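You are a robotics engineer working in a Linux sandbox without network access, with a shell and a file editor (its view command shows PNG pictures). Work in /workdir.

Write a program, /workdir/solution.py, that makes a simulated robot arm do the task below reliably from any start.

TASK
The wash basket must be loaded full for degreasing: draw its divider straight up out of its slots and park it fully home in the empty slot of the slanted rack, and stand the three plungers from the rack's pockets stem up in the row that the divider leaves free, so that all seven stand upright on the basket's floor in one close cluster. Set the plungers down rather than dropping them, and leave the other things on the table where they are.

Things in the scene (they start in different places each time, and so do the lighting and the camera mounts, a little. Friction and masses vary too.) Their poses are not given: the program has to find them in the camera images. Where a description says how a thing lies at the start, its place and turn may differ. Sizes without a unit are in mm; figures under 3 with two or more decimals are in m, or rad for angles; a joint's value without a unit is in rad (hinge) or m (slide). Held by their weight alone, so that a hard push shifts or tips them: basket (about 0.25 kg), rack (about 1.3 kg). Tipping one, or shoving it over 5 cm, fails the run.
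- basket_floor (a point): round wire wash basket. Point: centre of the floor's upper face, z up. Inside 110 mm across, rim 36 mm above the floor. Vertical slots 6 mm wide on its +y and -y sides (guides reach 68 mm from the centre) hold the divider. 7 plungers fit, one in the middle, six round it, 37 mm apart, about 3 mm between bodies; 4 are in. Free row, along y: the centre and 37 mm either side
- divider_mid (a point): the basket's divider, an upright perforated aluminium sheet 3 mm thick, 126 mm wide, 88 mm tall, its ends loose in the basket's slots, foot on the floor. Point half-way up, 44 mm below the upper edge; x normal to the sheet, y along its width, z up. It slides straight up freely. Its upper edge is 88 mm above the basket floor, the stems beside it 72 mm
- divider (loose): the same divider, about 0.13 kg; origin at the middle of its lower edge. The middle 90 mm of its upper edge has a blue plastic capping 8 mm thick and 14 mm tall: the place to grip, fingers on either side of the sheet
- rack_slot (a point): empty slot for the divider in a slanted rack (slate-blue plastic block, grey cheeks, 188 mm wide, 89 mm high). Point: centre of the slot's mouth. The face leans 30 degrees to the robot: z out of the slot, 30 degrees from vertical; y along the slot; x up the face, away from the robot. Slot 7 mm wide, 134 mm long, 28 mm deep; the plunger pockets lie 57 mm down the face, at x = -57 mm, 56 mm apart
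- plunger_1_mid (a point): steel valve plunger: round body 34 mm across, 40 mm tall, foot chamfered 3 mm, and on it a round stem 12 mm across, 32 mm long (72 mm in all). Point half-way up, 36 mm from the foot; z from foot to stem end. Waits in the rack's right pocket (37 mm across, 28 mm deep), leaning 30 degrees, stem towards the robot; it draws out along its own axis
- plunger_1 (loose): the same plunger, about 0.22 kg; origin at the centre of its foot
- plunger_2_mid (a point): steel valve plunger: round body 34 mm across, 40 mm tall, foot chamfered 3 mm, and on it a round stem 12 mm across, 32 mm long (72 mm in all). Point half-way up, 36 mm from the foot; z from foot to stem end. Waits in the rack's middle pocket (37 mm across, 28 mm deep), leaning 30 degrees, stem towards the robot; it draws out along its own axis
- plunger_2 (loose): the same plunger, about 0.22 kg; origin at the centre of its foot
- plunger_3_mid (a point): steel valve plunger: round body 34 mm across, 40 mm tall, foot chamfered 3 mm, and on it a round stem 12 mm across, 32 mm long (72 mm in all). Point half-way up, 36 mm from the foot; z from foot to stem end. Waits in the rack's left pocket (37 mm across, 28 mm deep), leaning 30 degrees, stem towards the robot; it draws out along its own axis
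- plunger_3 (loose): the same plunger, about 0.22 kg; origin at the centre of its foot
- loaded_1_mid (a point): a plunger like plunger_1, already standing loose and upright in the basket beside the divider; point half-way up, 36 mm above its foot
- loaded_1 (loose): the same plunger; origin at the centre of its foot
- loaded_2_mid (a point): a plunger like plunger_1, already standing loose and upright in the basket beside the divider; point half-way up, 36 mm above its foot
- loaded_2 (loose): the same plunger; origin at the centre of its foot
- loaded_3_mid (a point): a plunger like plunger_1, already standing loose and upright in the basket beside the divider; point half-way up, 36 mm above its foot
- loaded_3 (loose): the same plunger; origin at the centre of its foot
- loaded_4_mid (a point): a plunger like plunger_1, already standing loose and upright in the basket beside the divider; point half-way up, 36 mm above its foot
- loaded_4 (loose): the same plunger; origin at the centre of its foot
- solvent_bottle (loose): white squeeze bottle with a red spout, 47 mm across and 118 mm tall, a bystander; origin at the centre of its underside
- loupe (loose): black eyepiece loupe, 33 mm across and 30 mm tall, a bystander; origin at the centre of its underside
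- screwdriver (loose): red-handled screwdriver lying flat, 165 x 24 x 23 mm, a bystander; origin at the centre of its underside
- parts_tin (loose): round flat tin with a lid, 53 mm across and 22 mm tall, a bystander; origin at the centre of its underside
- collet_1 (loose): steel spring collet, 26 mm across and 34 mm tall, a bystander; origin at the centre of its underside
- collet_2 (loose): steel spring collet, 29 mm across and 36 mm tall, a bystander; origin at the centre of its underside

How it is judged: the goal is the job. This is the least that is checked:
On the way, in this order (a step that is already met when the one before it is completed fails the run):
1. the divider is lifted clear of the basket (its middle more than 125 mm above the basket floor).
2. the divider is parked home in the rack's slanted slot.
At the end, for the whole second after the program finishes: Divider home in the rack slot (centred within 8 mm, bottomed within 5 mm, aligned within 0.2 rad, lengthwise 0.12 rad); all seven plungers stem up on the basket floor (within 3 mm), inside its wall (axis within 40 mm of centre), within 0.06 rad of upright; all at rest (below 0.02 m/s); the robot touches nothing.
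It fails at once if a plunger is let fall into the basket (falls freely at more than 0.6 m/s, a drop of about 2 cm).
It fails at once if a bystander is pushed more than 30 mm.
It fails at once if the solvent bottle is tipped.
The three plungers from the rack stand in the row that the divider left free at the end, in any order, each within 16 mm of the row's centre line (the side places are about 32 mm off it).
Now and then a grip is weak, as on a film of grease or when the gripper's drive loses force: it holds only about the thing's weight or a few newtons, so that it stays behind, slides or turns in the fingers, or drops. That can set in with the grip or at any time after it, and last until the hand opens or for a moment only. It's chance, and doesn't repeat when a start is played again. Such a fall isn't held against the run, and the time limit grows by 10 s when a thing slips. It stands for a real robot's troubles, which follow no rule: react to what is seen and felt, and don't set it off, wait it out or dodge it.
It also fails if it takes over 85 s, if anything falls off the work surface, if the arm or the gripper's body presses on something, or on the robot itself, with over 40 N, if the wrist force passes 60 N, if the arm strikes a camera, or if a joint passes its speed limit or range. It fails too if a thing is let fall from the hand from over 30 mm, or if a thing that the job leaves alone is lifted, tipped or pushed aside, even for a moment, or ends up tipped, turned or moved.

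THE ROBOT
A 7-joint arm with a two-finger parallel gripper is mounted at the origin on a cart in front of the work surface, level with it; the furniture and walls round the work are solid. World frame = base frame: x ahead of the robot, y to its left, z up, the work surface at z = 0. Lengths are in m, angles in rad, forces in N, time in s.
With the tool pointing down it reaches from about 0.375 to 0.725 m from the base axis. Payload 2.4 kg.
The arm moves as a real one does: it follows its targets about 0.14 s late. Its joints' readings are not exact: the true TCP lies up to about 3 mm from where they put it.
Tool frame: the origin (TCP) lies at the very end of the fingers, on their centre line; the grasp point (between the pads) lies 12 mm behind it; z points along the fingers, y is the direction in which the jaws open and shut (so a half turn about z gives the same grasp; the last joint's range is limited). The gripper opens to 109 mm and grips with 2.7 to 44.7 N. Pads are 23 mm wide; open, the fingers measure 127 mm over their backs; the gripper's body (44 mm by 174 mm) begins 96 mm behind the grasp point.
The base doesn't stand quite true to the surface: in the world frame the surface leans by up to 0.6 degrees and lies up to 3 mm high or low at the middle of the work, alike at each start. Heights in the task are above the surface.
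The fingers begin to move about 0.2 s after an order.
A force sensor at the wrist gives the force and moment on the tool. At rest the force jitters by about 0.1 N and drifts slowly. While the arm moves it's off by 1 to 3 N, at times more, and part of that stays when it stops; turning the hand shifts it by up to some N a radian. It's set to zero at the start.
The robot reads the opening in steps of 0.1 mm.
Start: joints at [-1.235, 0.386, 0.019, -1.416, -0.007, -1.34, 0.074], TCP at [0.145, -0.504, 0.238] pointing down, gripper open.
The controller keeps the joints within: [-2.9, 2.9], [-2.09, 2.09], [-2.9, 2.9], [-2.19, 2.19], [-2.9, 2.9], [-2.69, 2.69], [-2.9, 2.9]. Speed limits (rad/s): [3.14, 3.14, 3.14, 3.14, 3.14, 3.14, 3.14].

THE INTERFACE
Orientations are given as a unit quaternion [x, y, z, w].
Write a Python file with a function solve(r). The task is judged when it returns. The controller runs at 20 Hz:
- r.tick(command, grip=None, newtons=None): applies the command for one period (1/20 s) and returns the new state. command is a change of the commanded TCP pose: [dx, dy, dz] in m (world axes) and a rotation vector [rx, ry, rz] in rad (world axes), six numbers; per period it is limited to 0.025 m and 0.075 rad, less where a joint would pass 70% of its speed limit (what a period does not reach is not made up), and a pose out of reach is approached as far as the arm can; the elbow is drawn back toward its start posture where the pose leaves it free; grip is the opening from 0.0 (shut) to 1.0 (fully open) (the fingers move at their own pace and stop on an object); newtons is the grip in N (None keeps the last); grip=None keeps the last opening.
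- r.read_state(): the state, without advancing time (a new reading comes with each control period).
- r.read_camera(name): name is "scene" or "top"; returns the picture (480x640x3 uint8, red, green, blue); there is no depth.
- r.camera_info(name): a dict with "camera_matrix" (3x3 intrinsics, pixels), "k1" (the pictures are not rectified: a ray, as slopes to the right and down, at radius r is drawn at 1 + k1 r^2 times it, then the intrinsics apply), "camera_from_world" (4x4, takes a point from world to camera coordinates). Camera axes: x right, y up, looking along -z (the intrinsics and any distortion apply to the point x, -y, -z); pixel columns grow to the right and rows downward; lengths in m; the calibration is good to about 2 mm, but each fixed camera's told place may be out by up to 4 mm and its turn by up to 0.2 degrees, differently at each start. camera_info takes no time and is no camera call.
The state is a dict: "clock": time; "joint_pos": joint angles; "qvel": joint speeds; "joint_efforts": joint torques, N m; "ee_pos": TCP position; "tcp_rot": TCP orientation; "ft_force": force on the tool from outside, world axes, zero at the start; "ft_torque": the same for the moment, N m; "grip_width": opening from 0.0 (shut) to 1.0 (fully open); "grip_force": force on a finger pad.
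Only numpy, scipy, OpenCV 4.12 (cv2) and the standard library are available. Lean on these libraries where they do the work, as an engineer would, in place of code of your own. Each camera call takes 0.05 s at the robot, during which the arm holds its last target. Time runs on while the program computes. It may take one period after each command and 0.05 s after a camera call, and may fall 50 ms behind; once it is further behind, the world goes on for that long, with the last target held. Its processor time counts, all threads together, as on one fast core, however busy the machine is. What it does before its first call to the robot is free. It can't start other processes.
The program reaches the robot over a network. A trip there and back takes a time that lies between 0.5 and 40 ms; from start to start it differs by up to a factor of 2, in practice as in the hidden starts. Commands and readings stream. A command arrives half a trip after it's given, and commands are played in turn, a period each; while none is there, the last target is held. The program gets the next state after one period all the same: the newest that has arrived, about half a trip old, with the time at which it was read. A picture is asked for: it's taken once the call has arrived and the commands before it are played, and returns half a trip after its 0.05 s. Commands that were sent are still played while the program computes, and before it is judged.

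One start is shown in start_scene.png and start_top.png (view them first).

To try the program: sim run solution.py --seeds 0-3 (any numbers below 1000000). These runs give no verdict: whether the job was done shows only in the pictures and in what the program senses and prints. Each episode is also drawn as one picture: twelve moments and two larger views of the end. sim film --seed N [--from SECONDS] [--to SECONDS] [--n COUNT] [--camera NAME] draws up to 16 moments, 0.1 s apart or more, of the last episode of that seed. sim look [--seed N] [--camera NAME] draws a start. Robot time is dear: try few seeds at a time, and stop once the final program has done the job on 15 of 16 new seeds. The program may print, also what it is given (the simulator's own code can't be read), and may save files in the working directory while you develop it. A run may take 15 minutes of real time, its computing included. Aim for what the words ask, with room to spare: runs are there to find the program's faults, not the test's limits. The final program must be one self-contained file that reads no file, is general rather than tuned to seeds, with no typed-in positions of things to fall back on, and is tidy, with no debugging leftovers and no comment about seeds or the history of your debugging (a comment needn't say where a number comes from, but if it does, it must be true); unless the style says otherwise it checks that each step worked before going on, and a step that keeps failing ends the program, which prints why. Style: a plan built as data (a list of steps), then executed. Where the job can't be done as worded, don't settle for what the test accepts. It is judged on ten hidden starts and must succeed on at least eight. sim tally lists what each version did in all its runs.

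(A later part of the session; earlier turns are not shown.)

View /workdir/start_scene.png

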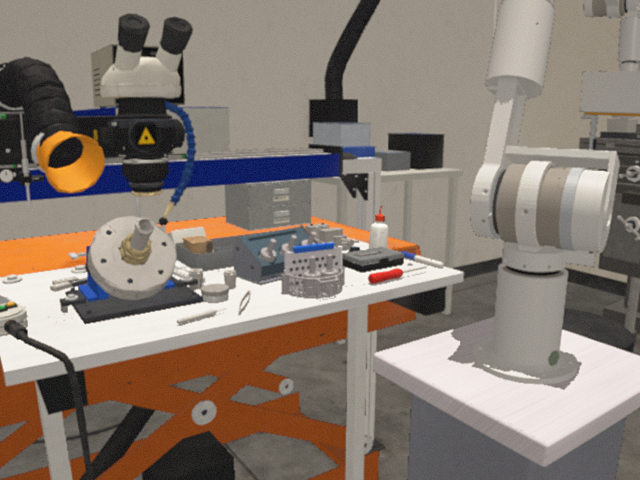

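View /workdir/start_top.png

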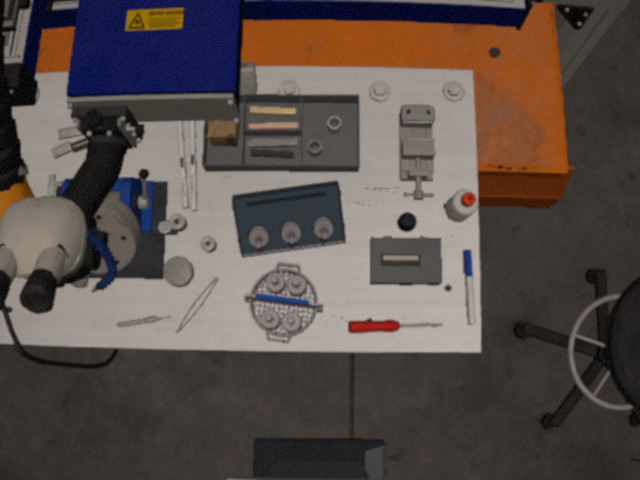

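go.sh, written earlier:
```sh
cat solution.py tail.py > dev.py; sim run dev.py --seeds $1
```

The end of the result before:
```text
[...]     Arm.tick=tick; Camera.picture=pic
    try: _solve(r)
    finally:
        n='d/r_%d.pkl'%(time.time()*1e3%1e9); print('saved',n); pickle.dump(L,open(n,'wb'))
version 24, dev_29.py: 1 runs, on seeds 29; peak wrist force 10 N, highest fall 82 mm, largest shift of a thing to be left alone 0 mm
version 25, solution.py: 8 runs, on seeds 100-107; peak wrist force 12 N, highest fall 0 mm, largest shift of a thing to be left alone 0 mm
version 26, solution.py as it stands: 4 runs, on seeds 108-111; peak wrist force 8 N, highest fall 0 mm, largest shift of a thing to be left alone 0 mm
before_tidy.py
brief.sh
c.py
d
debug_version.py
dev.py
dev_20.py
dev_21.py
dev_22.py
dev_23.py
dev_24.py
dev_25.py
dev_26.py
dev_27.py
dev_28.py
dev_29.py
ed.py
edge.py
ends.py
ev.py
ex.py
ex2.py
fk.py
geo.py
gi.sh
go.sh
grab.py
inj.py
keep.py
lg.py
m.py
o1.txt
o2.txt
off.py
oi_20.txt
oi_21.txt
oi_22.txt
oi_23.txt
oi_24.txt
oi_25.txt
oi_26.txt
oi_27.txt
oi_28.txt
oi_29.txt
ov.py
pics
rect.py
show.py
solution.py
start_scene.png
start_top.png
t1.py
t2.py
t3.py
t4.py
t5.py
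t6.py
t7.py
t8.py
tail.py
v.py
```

```bash
cd /workdir && bash go.sh 111 | tail -14; ls -t d | head -40; cat ev.py; cat ends.py | head -40
```

```text
      3.9 s  align cameras: done
      3.9 s  locate: done
      8.7 s  draw divider: done
     19.4 s  park divider: it would not go in
     26.0 s  park divider: done
     28.1 s  check divider: the plungers in the basket are not seen clearly
     33.8 s  draw divider: the jaws did not close on it
     36.1 s  check divider: the plungers in the basket are not seen clearly
     41.6 s  draw divider: the jaws did not close on it
     43.9 s  check divider: the plungers in the basket are not seen clearly
    Stopped at "check divider": the plungers in the basket are not seen clearly.
    saved d/r_218672246.pkl
seed 111 drawn, picture: /workdir/pics/film_55_111.png
1 run
r_218672246.pkl
t.png
s.png
r_217932388.pkl
r_217807875.pkl
r_217702970.pkl
r_217642920.pkl
old
ex2_1799214364648.pkl
ex2_1799214360701.pkl
ex.pkl
g_1799213973381.pkl
g_1799213973298.pkl
g_1799213973180.pkl
g_1799213973026.pkl
import pickle,glob,sys,numpy as np
for f in sys.argv[1:] or sorted(glob.glob('d/r_*')):
    L=pickle.load(open(f,'rb'))['log']; out=[]; firm=False
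    for s in L:
        if s['opening']>0: firm=False
        elif s['grip_force']>35: firm=True
        if s['opening']==0 and s['grip_width']*109<12.5 and s['grip_force']<35 and (firm or s['grip_force']>3): out.append((round(s['clock'],2),round(float(s['grip_force']),1)))
    q=np.array([s['joint_pos'] for s in L]); print(f,len(out),out[:6],out[-1:],q.min(0).round(2),q.max(0).round(2))
from off import *
A=[]
for f in sys.argv[1:] or sorted(glob.glob('d/r_*')):
    L,P=load(f)
    a=draw(P[-2][0],P[-2][2],[],(.54,.06,.05),R=95,Z=2.5); b=draw(P[-1][0],P[-1][2],[],(.52,.06,.06),R=60,Z=4); 
    a=cv2.resize(a,(400,400)); b=cv2.resize(b,(400,400))[70:330]; cv2.putText(a,f[4:13],(3,18),0,.6,(255,0,0),2); A.append(np.vstack([a,b]))
sheet(A,4)
```

```bash
cd /workdir && cat off.py lg.py; ls d d/old
```

```text
import pickle,glob,sys,cv2,numpy as np
import solution as S
from solution import *
np.set_printoptions(precision=2,suppress=True,linewidth=170)
class Fake:
    def __init__(s,L): s.L=L
    def camera_info(s,n): return s.L['info'][n]
def load(f):
    L=pickle.load(open(f,'rb')); out=[]
    for n,s,p,K in L['pics']:
        c=Camera(Fake(L),n); c.matrix=[q[3] for q in L['pics'] if q[0]==n][-1]
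        h=shift(*s['ee_pos']); h[:3,:3]=Rotation.from_quat(s['tcp_rot']).as_matrix(); out.append((c,s,p.astype(np.float32),h))
    return L,out
def draw(c,p,items,centre,R=45,Z=7):
    o=(c.project(np.array(centre))-R).astype(int)
    im=cv2.resize(p[o[1]:o[1]+2*R,o[0]:o[0]+2*R],None,fx=Z,fy=Z,interpolation=cv2.INTER_CUBIC).clip(0,255).astype(np.uint8)
    for ol,pose in items:
        for q in (c.project(apply(pose,ol.samples[:,0]))-o+.5)*Z-.5: cv2.circle(im,tuple(np.round(q).astype(int)),1,(255,0,0),-1)
    return im
def sheet(A,n=3,name='d/t.png'):
    while len(A)%n: A.append(A[0]*0)
    cv2.imwrite(name,np.vstack([np.hstack(A[i:i+n]) for i in range(0,len(A),n)])[...,::-1])
import pickle,glob,sys,numpy as np
np.set_printoptions(precision=2,suppress=True,linewidth=170)
L=pickle.load(open(sys.argv[1],'rb'))
for s in [s for s in L['log'] if float(sys.argv[2])<=s['clock']<=float(sys.argv[3])][::int(sys.argv[4]) if len(sys.argv)>4 else 1]:
    print('%.2f'%s['clock'],s['ee_pos']*1e3,(s['target'][:3,3]-s['ee_pos'])*1e3,'F',s['ft_force'],'T',s['ft_torque'],'w %.1f %.1f'%(s['grip_width']*109,s['grip_force']))
d:
ex.pkl
ex2_1799214360701.pkl
ex2_1799214364648.pkl
g_1799213973026.pkl
g_1799213973180.pkl
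g_1799213973298.pkl
g_1799213973381.pkl
old
r_217642920.pkl
r_217702970.pkl
r_217807875.pkl
r_217932388.pkl
r_218672246.pkl
s.png
t.png

d/old:
r_215180008.pkl
r_215233569.pkl
r_215233892.pkl
r_215240239.pkl
r_215302846.pkl
r_215311246.pkl
r_215637009.pkl
r_215700710.pkl
r_215701569.pkl
r_215717951.pkl
r_215760301.pkl
r_215817162.pkl
r_215840995.pkl
r_215914998.pkl
r_216045686.pkl
r_216104973.pkl
r_216180617.pkl
r_216271563.pkl
r_216368104.pkl
r_216404948.pkl
r_216488952.pkl
r_216562448.pkl
r_217132450.pkl
r_217231236.pkl
r_217355516.pkl
r_217471356.pkl
```

```bash
cd /workdir && cat > u1.py <<'E'
from off import *
L,P=load('d/r_218672246.pkl')
for i,(c,s,p,h) in enumerate(P): print(i,c.name,round(s['clock'],2),c.matrix[:2,2]-np.array(L['info'][c.name]['camera_matrix'])[:2,2])
class J(Job):
    def __init__(s,P):
        s.top=[c for c,*_ in P if c.name=='top'][0]; s.side=[c for c,*_ in P if c.name=='scene'][0]; s.P=P; s.i=0
    def photograph(s): s.pictures={s.top:s.P[s.i][2],s.side:s.P[s.i+1][2]}
j=J(P); j.survey(); j.locate(); print(j.basket[:3,3]*1e3,heading(j.basket),j.slot[:3,3]*1e3,heading(j.slot), j.divider[:3,3]*1e3)
A=[]
for i in (0,8,10):
    p=P[i][2]; g=brightness(p)
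    ols=[Outline(j.top,g,j.basket,[apply(shift(*spot),f) for spot in LOADED]) for f in PLUNGER_FACES]
    print([o.strength(j.basket).mean() for o in ols])
    A.append(draw(j.top,p*1.5,[],j.basket[:3,3],R=45,Z=6))
    A.append(draw(j.top,p*1.5,[(o,j.basket) for o in ols],j.basket[:3,3],R=45,Z=6))
sheet(A[::2]+A[1::2])
E
python3 u1.py; python3 lg.py d/r_218672246.pkl 10.5 26 3
```

View /workdir/d/t.png

```text
0 top 0.15 [ 1.92 -1.58]
1 scene 0.31 [-0.47 -1.46]
2 top 3.96 [ 1.92 -1.58]
3 scene 4.07 [-0.47 -1.46]
4 scene 10.63 [-0.47 -1.46]
5 top 10.73 [ 1.92 -1.58]
6 scene 20.57 [-0.47 -1.46]
7 top 20.67 [ 1.92 -1.58]
8 top 28.29 [ 1.92 -1.58]
9 scene 28.45 [-0.47 -1.46]
10 top 36.25 [ 1.92 -1.58]
11 scene 36.41 [-0.47 -1.46]
12 top 44.06 [ 1.92 -1.58]
13 scene 44.22 [-0.47 -1.46]
[448.43  17.3    1.01] 0.12119756482721923 [648.5   28.86  76.51] -0.16135021920779902 [448.64  16.71   1.01]
[np.float32(0.40301925), np.float32(1.1454995)]
[np.float32(0.5023811), np.float32(-0.19596016)]
[np.float32(0.46539843), np.float32(-0.09840184)]
10.53 [611.33  34.84 141.22] [0.18 0.06 0.15] F [-0.49  0.03 -0.91] T [0.08 0.43 0.  ] w 7.0 42.0
11.01 [611.83  34.93 139.34] [ 3.34  0.81 -5.06] F [-0.55 -0.18 -1.07] T [0.06 0.44 0.01] w 7.0 42.0
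11.16 [616.19  36.49 130.81] [ 4.45  0.51 -7.17] F [-0.4   0.28 -0.78] T [0.07 0.44 0.01] w 7.0 42.0
11.31 [619.84  37.51 123.58] [ 1.41 -0.37 -1.12] F [-0.41 -0.33 -1.16] T [0.08 0.45 0.01] w 7.0 42.0
11.46 [621.06  36.85 122.55] [ 0.19  0.29 -0.09] F [-0.22 -0.29 -0.7 ] T [0.08 0.44 0.01] w 7.0 42.0
11.61 [621.32  36.86 122.56] [-0.07  0.28 -0.1 ] F [-0.35 -0.39 -0.65] T [0.09 0.44 0.  ] w 7.0 42.0
11.76 [621.35  37.03 122.55] [-0.1   0.11 -0.09] F [-0.44 -0.36 -0.96] T [0.08 0.44 0.01] w 7.0 42.0
11.91 [621.74  37.11 121.96] [ 0.6  -0.15 -1.4 ] F [-0.35 -0.66 -0.95] T [0.08 0.45 0.01] w 7.0 42.0
12.06 [622.62  37.11 120.21] [ 0.8  -0.32 -1.56] F [-0.35 -0.66 -1.07] T [0.08 0.44 0.01] w 7.0 42.0
12.21 [623.67  37.26 118.31] [ 0.84 -0.65 -1.56] F [-0.6   0.5  -0.94] T [0.08 0.45 0.01] w 7.0 42.0
12.36 [624.27  37.21 117.88] [-0.27  0.05 -0.16] F [-4.86  0.95  4.26] T [0.2  0.76 0.04] w 7.0 42.0
12.51 [624.25  37.23 117.91] [-0.62  0.09  0.45] F [-2.27  0.32  1.25] T [0.14 0.57 0.03] w 7.0 42.0
12.66 [623.3   37.21 117.71] [-0.27  0.07  2.91] F [-0.27  0.29 -0.94] T [ 0.07  0.44 -0.  ] w 7.0 42.0
12.81 [623.65  37.33 118.95] [ 0.95 -0.74  2.63] F [-0.34 -0.29 -0.77] T [0.08 0.44 0.01] w 7.0 42.0
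12.96 [624.43  37.34 120.56] [ 0.17 -0.74  1.03] F [-0.36 -0.03 -0.77] T [0.08 0.44 0.  ] w 7.0 42.0
13.11 [624.59  37.57 121.09] [ 0.01 -0.98  0.5 ] F [-0.24  0.31 -0.82] T [0.08 0.45 0.01] w 7.0 42.0
13.26 [624.66  36.86 121.4 ] [-0.06 -0.27  0.18] F [ 0.11  0.36 -0.76] T [0.07 0.45 0.01] w 7.0 42.0
13.41 [624.73  36.17 121.64] [-0.13  0.43 -0.06] F [-0.46  0.26 -1.06] T [ 0.07  0.44 -0.01] w 7.0 42.0
13.56 [624.78  35.73 121.86] [-0.18  0.87 -0.28] F [-0.3   0.21 -1.03] T [0.07 0.45 0.  ] w 7.0 42.0
13.71 [624.8   36.09 122.06] [-0.2   0.5  -0.48] F [-0.11  0.13 -0.99] T [0.08 0.44 0.01] w 7.0 42.0
13.86 [624.86  36.44 122.26] [ 0.44  0.04 -1.91] F [-0.2   0.27 -1.09] T [0.07 0.45 0.01] w 7.0 42.0
14.01 [625.69  36.73 121.44] [ 0.67 -0.42 -2.94] F [-0.09 -0.06 -0.95] T [ 0.07  0.45 -0.  ] w 7.0 42.0
14.16 [626.59  37.27 118.97] [ 0.82 -1.13 -2.31] F [-1.7  -0.15 -0.11] T [0.09 0.45 0.  ] w 7.0 42.0
14.31 [627.48  36.98 118.28] [-0.48  0.24  0.2 ] F [-3.67 -0.19  2.86] T [0.28 0.64 0.17] w 7.0 42.0
14.46 [627.28  37.03 118.47] [-0.66  0.25  0.66] F [-2.83  0.43  1.98] T [0.28 0.58 0.15] w 7.0 42.0
14.61 [626.51  37.26 118.54] [-2.19  0.14  1.86] F [-1.22 -0.    0.79] T [0.27 0.43 0.08] w 7.0 42.0
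14.76 [623.87  37.1  118.56] [-3.14  0.12 -0.18] F [-0.72 -0.39 -1.06] T [0.07 0.46 0.01] w 7.0 42.0
14.91 [621.58  37.14 118.06] [-0.85  0.08  0.32] F [ 0.03 -0.03 -1.09] T [ 0.07  0.45 -0.01] w 7.0 42.0
15.06 [621.1   37.25 118.28] [-0.37 -0.02  0.1 ] F [ 0.3  -0.2  -0.99] T [0.07 0.46 0.01] w 7.0 42.0
15.21 [620.94  37.29 118.38] [-0.21 -0.07 -0.01] F [ 0.19 -0.06 -1.08] T [ 0.07  0.45 -0.01] w 7.0 42.0
15.36 [620.86  37.31 118.43] [ 0.22 -0.14 -0.66] F [-0.05 -0.15 -1.02] T [0.08 0.46 0.01] w 7.0 42.0
15.51 [621.37  37.6  118.69] [ 0.74 -0.6  -2.75] F [-0.34 -0.1  -0.84] T [0.08 0.45 0.01] w 7.0 42.0
15.66 [621.85  37.82 116.77] [ 1.31 -0.99 -2.65] F [-0.26 -0.49 -1.06] T [0.08 0.45 0.01] w 7.0 42.0
15.81 [622.21  37.7  116.57] [-0.16  0.03 -0.11] F [-7.94  1.52 10.41] T [0.24 0.76 0.07] w 7.0 42.0
15.96 [621.88  37.74 116.46] [-0.21  0.05  0.65] F [-2.58  0.59  3.49] T [0.21 0.41 0.08] w 7.0 42.0
16.11 [620.5   37.31 116.08] [0.76 0.46 3.39] F [-0.89  0.24 -1.46] T [0.07 0.45 0.  ] w 7.0 42.0
16.26 [622.02  36.86 118.56] [ 4.07 -0.43  3.79] F [-0.34  0.01 -0.96] T [0.07 0.46 0.01] w 7.0 42.0
16.41 [625.76  36.33 121.69] [ 1.02 -0.08  1.07] F [ 0.06 -0.51 -1.23] T [ 0.07  0.42 -0.  ] w 7.0 42.0
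16.56 [626.55  36.35 122.41] [ 0.23 -0.1   0.35] F [-0.52 -0.09 -1.09] T [0.08 0.45 0.01] w 7.0 42.0
16.71 [626.74  36.34 122.64] [ 0.04 -0.1   0.12] F [-0.48 -0.12 -1.45] T [0.09 0.44 0.  ] w 7.0 42.0
16.86 [626.81  36.4  122.71] [-0.03 -0.15  0.05] F [-0.55 -0.21 -1.48] T [0.08 0.43 0.01] w 7.0 42.0
17.01 [627.    36.2  122.84] [ 0.82 -0.13 -1.91] F [-0.5  -0.02 -1.46] T [0.07 0.45 0.  ] w 7.0 42.0
17.16 [628.34  36.12 122.57] [ 0.52 -0.21 -3.47] F [-0.6  -0.01 -0.96] T [ 0.08  0.43 -0.01] w 7.0 42.0
17.31 [629.25  35.92 120.67] [ 0.66 -0.18 -3.41] F [-8.1   0.85  9.59] T [0.15 0.75 0.02] w 7.0 42.0
17.46 [629.4   35.9  120.78] [-0.15  0.02 -0.11] F [-8.02  0.62  8.37] T [ 0.12  0.88 -0.01] w 7.0 42.0
17.61 [629.27  35.9  120.76] [-1.13  0.2   1.86] F [-5.58  0.55  5.65] T [0.18 0.7  0.03] w 7.0 42.0
17.76 [628.87  36.36 121.41] [-4.27  0.29  0.01] F [ 0.17  0.06 -1.15] T [0.07 0.41 0.02] w 7.0 42.0
17.91 [623.61  36.97 119.74] [-5.35  0.65 -2.02] F [-0.13 -0.46 -0.83] T [ 0.07  0.47 -0.01] w 7.0 42.0
18.06 [619.43  37.76 117.87] [-1.17 -0.13 -0.16] F [-0.24 -0.45 -1.  ] T [0.07 0.47 0.01] w 7.0 42.0
18.21 [618.71  37.79 117.81] [-0.46 -0.16 -0.1 ] F [-0.38 -0.06 -0.96] T [0.07 0.45 0.01] w 7.0 42.0
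18.36 [618.5   37.77 117.79] [-0.24 -0.14 -0.08] F [-0.41 -0.01 -0.93] T [0.08 0.44 0.  ] w 7.0 42.0
18.51 [618.43  37.75 117.8 ] [ 0.18 -0.18 -0.7 ] F [-0.37 -0.08 -0.96] T [0.08 0.45 0.  ] w 7.0 42.0
18.66 [618.98  38.06 118.07] [ 0.66 -0.66 -2.79] F [-0.43 -0.03 -1.  ] T [0.07 0.45 0.01] w 7.0 42.0
18.81 [619.54  37.78 116.36] [ 1.14 -0.55 -2.9 ] F [-0.21  0.08 -1.23] T [0.08 0.44 0.01] w 7.0 42.0
18.96 [620.08  37.22 115.35] [-0.15  0.02 -0.06] F [-10.25   1.83  13.81] T [0.24 0.82 0.08] w 7.0 42.0
19.11 [619.92  37.24 115.28] [ 0.01 -0.   -0.  ] F [-7.97  1.69 11.03] T [0.25 0.62 0.09] w 7.0 42.0
19.26 [618.79  37.28 115.21] [-2.66  0.57  6.75] F [-0.13 -0.78 -1.73] T [ 0.08  0.5  -0.  ] w 7.0 42.0
19.41 [616.32  37.86 121.69] [-2.14  0.24  5.09] F [-0.9  -0.37 -0.47] T [0.09 0.44 0.01] w 7.0 42.0
19.56 [612.83  37.51 127.58] [ 0.83 -0.03 12.63] F [-0.63  0.15 -1.53] T [ 0.07  0.51 -0.01] w 7.0 42.0
19.71 [612.91  36.74 142.89] [-1.15 -1.53  2.94] F [-0.9   0.17 -0.44] T [ 0.07  0.39 -0.  ] w 7.0 42.0
19.86 [613.04  35.8  145.6 ] [-1.53 -0.9  -4.23] F [-0.6  -0.28 -0.81] T [ 0.07  0.44 -0.  ] w 7.0 42.0
20.01 [612.42  35.49 144.13] [-0.91 -0.59 -2.77] F [-0.06 -0.21 -0.96] T [0.07 0.45 0.  ] w 7.0 42.0
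20.16 [611.98  35.24 142.76] [-0.47 -0.34 -1.39] F [-0.14 -0.35 -1.14] T [0.07 0.44 0.01] w 7.0 42.0
20.31 [611.77  35.05 141.97] [-0.26 -0.15 -0.6 ] F [-0.54 -0.46 -1.22] T [ 0.08  0.45 -0.  ] w 7.0 42.0
20.46 [611.67  34.97 141.6 ] [-0.16 -0.06 -0.24] F [-0.37 -0.47 -1.11] T [0.08 0.44 0.01] w 7.0 42.0
20.94 [612.46  35.06 139.86] [ 2.76  0.47 -5.53] F [-0.34 -1.03 -0.15] T [0.07 0.45 0.01] w 7.0 42.0
21.09 [615.91  35.54 130.6 ] [ 4.87  0.93 -6.83] F [-0.27  0.02 -1.54] T [0.08 0.45 0.01] w 7.0 42.0
21.24 [619.13  36.09 123.03] [ 2.27  0.49 -0.43] F [-0.14  0.11 -0.74] T [0.07 0.45 0.01] w 7.0 42.0
21.39 [620.81  36.4  122.37] [0.59 0.18 0.23] F [-0.05  0.21 -1.28] T [0.08 0.44 0.01] w 7.0 42.0
21.54 [621.27  36.6  122.53] [ 0.13 -0.03  0.07] F [-0.52  0.17 -1.11] T [0.07 0.44 0.01] w 7.0 42.0
21.69 [621.41  36.69 122.57] [-0.01 -0.11  0.03] F [-0.46  0.13 -1.16] T [0.08 0.43 0.01] w 7.0 42.0
21.84 [621.62  36.8  122.38] [ 0.5  -0.34 -1.05] F [-0.53  0.3  -1.32] T [0.07 0.44 0.  ] w 7.0 42.0
21.99 [622.42  36.38 121.01] [ 0.79 -0.1  -1.59] F [-0.43 -0.34 -1.03] T [0.08 0.44 0.01] w 7.0 42.0
22.14 [623.47  36.24 119.12] [ 0.83 -0.14 -1.6 ] F [-0.46  0.05 -1.23] T [0.08 0.44 0.01] w 7.0 42.0
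22.29 [624.46  36.07 117.99] [-0.3   0.05 -0.12] F [-6.18  0.7   6.66] T [0.18 0.75 0.03] w 7.0 42.0
22.44 [624.44  36.09 117.98] [-0.27  0.03 -0.1 ] F [-5.92  0.56  6.64] T [0.11 0.73 0.  ] w 7.0 42.0
22.59 [624.22  36.13 117.91] [-1.54  0.23  2.56] F [-3.13 -0.09  3.63] T [ 0.07  0.5  -0.01] w 7.0 42.0
22.74 [623.33  36.02 118.12] [1.44 0.01 3.57] F [-0.67  0.05 -1.28] T [ 0.07  0.47 -0.  ] w 7.0 42.0
22.89 [624.53  36.42 120.28] [ 0.24 -0.39  1.41] F [ 0.21  0.15 -0.93] T [0.07 0.44 0.02] w 7.0 42.0
23.04 [624.73  36.46 121.15] [ 0.03 -0.44  0.54] F [-0.13  0.04 -0.66] T [0.07 0.44 0.  ] w 7.0 42.0
23.19 [624.8   36.52 121.5 ] [-0.03 -0.49  0.19] F [ 0.07  0.1  -1.07] T [0.08 0.44 0.  ] w 7.0 42.0
23.34 [624.83  36.46 121.63] [-0.06 -0.43  0.06] F [-0.11 -0.04 -0.99] T [0.06 0.46 0.01] w 7.0 42.0
23.49 [625.    35.98 121.73] [ 0.82 -0.12 -1.88] F [-0.   -0.03 -0.71] T [0.08 0.46 0.01] w 7.0 42.0
23.64 [626.35  35.33 121.61] [ 0.52  0.36 -3.61] F [-0.31  0.13 -1.07] T [ 0.08  0.43 -0.  ] w 7.0 42.0
23.79 [627.23  35.42 118.9 ] [ 0.69  0.1  -2.74] F [-0.69  0.4  -0.98] T [0.08 0.44 0.01] w 7.0 42.0
23.94 [628.21  35.42 116.36] [ 0.75 -0.08 -2.04] F [-0.41 -0.15 -1.04] T [0.08 0.45 0.  ] w 7.0 42.0
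24.09 [629.78  35.29 113.44] [ 1.71 -0.35 -3.53] F [-0.1   0.07 -1.14] T [0.08 0.44 0.  ] w 7.0 42.0
24.24 [632.04  34.93 109.14] [ 1.96 -0.39 -3.65] F [ 0.34  0.45 -0.41] T [0.07 0.45 0.01] w 7.0 42.0
24.39 [634.53  34.52 104.71] [ 1.99 -0.4  -3.64] F [-1.25 -0.17 -0.72] T [ 0.08  0.45 -0.  ] w 7.0 42.0
24.54 [636.76  34.12 100.6 ] [ 1.09 -0.22 -1.87] F [ 0.22  0.44 -1.03] T [0.07 0.45 0.01] w 7.0 42.0
24.69 [637.99  33.94  98.63] [ 0.6  -0.15 -1.2 ] F [-0.49 -0.1  -1.22] T [0.09 0.44 0.  ] w 7.0 42.0
24.84 [638.82  33.86  97.29] [ 0.51 -0.19 -1.15] F [-0.14 -0.53 -1.16] T [0.08 0.43 0.01] w 7.0 42.0
24.99 [639.56  33.75  95.97] [ 0.51 -0.2  -1.13] F [-0.43  0.15 -0.8 ] T [0.08 0.45 0.  ] w 7.0 42.0
25.14 [640.28  33.57  95.  ] [ 0.53 -0.14 -1.46] F [-4.26  0.32  4.73] T [0.11 0.61 0.02] w 7.0 42.0
25.29 [640.39  33.58  95.04] [-0.11 -0.01 -0.04] F [-6.12 -0.36  6.56] T [-0.03  0.75 -0.07] w 7.0 42.0
25.44 [640.35  33.58  95.03] [-0.32  0.03  0.4 ] F [-5.1  -0.03  5.43] T [ 0.05  0.69 -0.03] w 7.0 42.0
25.59 [640.33  33.57  95.04] [-0.3   0.04  0.4 ] F [-4.21  0.43  4.29] T [0.14 0.66 0.02] w 7.0 42.0
25.74 [640.66  33.57  95.3 ] [-0.63  0.04  0.13] F [-0.09  0.01  0.2 ] T [0.06 0.32 0.01] w 22.9 0.1
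25.89 [640.52  33.56  95.43] [-0.49  0.05 -0.  ] F [-0.33 -0.01  0.32] T [ 0.05  0.33 -0.  ] w 29.7 0.0
```

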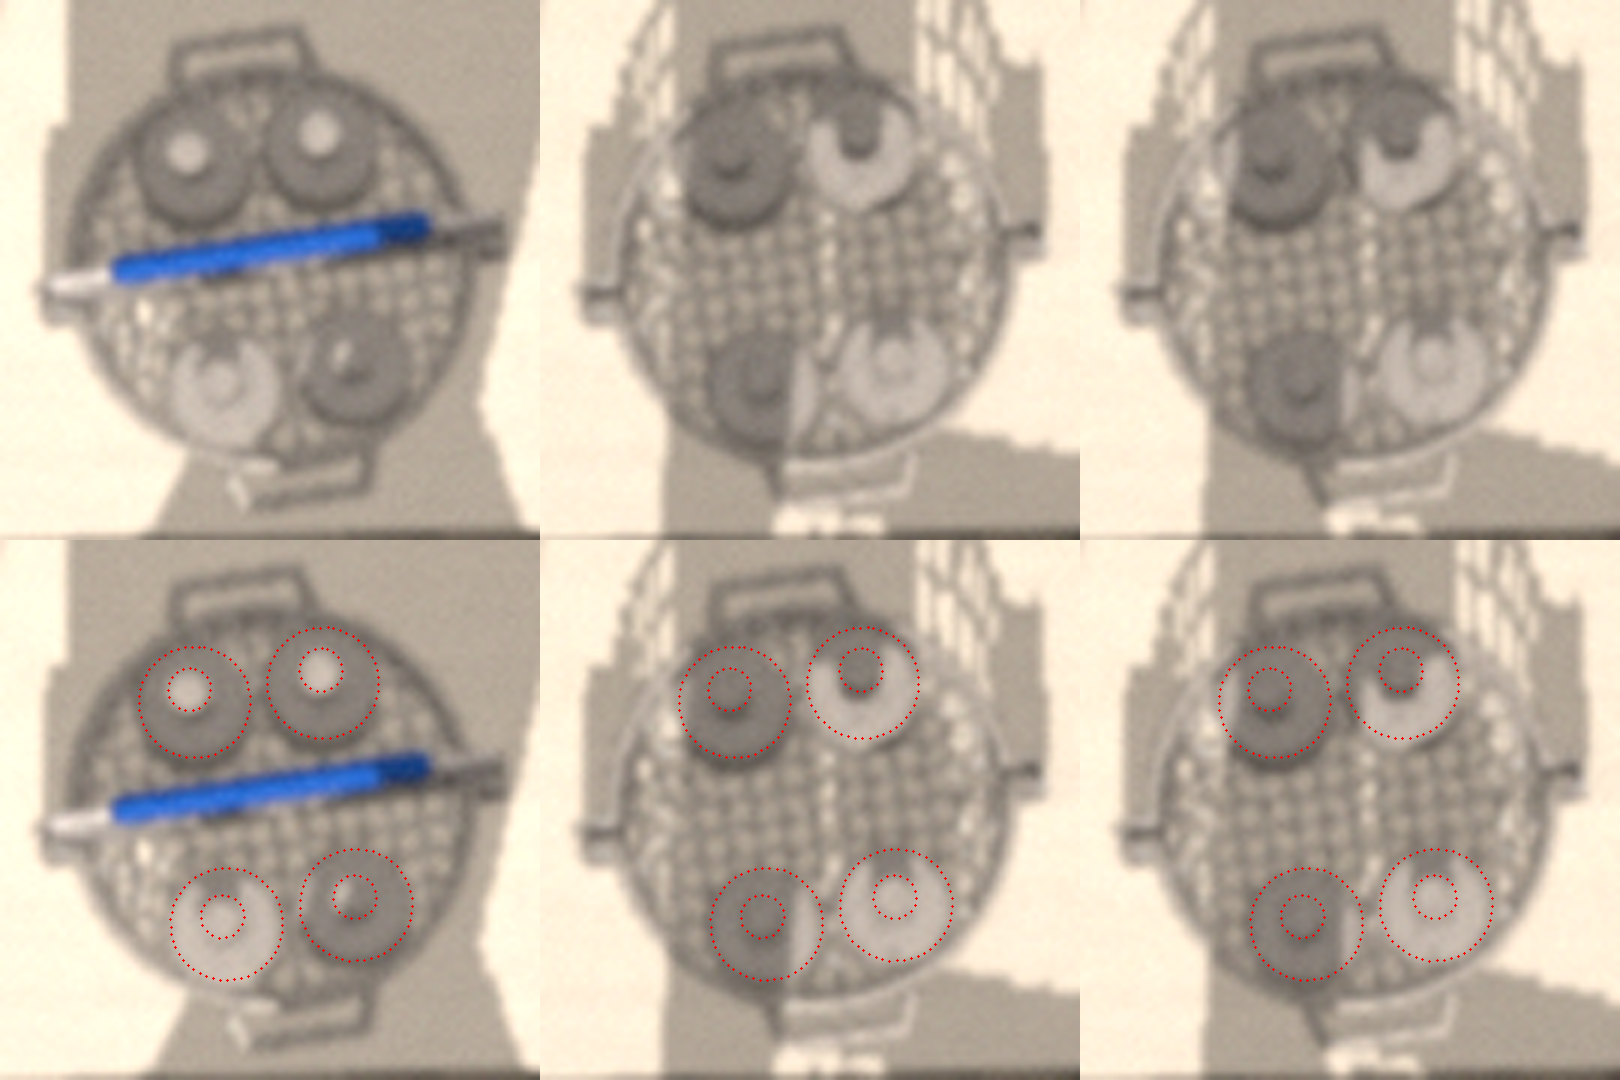

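```bash
cd /workdir && cat > u2.py <<'E'
from off import *
class J(Job):
    def __init__(s,P):
        s.top=[c for c,*_ in P if c.name=='top'][0]; s.side=[c for c,*_ in P if c.name=='scene'][0]; s.P=P; s.i=0
    def photograph(s): s.pictures={s.top:s.P[s.i][2],s.side:s.P[s.i+1][2]}
if __name__=='__main__':
  L,P=load('d/r_218672246.pkl')
  j=J(P); j.survey(); j.locate()
  A=[]
  plungers = [apply(shift(*pocket, -DEPTH), part) for pocket in POCKETS for part in (BODY_ABOVE_POCKET, STEM)]
  p=P[0][2]; g=brightness(p)
  ols=[Outline(j.top,g,j.slot,plungers),Outline(j.top,-g,j.slot,[SLOT_MOUTH])]
  print([o.strength(j.slot).mean() for o in ols])
  c=apply(j.slot,(-.03,0,0))
  A.append(draw(j.top,p*1.8,[],c,R=55,Z=7)); A.append(draw(j.top,p*1.8,[(o,j.slot) for o in ols],c,R=55,Z=7))
  h=P[5][3]; e=h@inv(DIVIDER_GRIP)
  A.append(draw(j.top,P[5][2]*1.8,[(Outline(j.top,g,e,[SHEET]),e)],c,R=55,Z=7))
  A.append(draw(j.side,P[4][2]*1.8,[(Outline(j.side,g,e,[SHEET]),e),(Outline(j.side,g,e,[CAPPING]),e),(Outline(j.side,g,j.slot,[SLOT_MOUTH]),j.slot)],apply(j.slot,(0,0,.04)),R=55,Z=7))
  sheet(A,2)
E
python3 u2.py
```

View /workdir/d/t.png

```text
[np.float32(1.9216866), np.float32(2.2161686)]
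```

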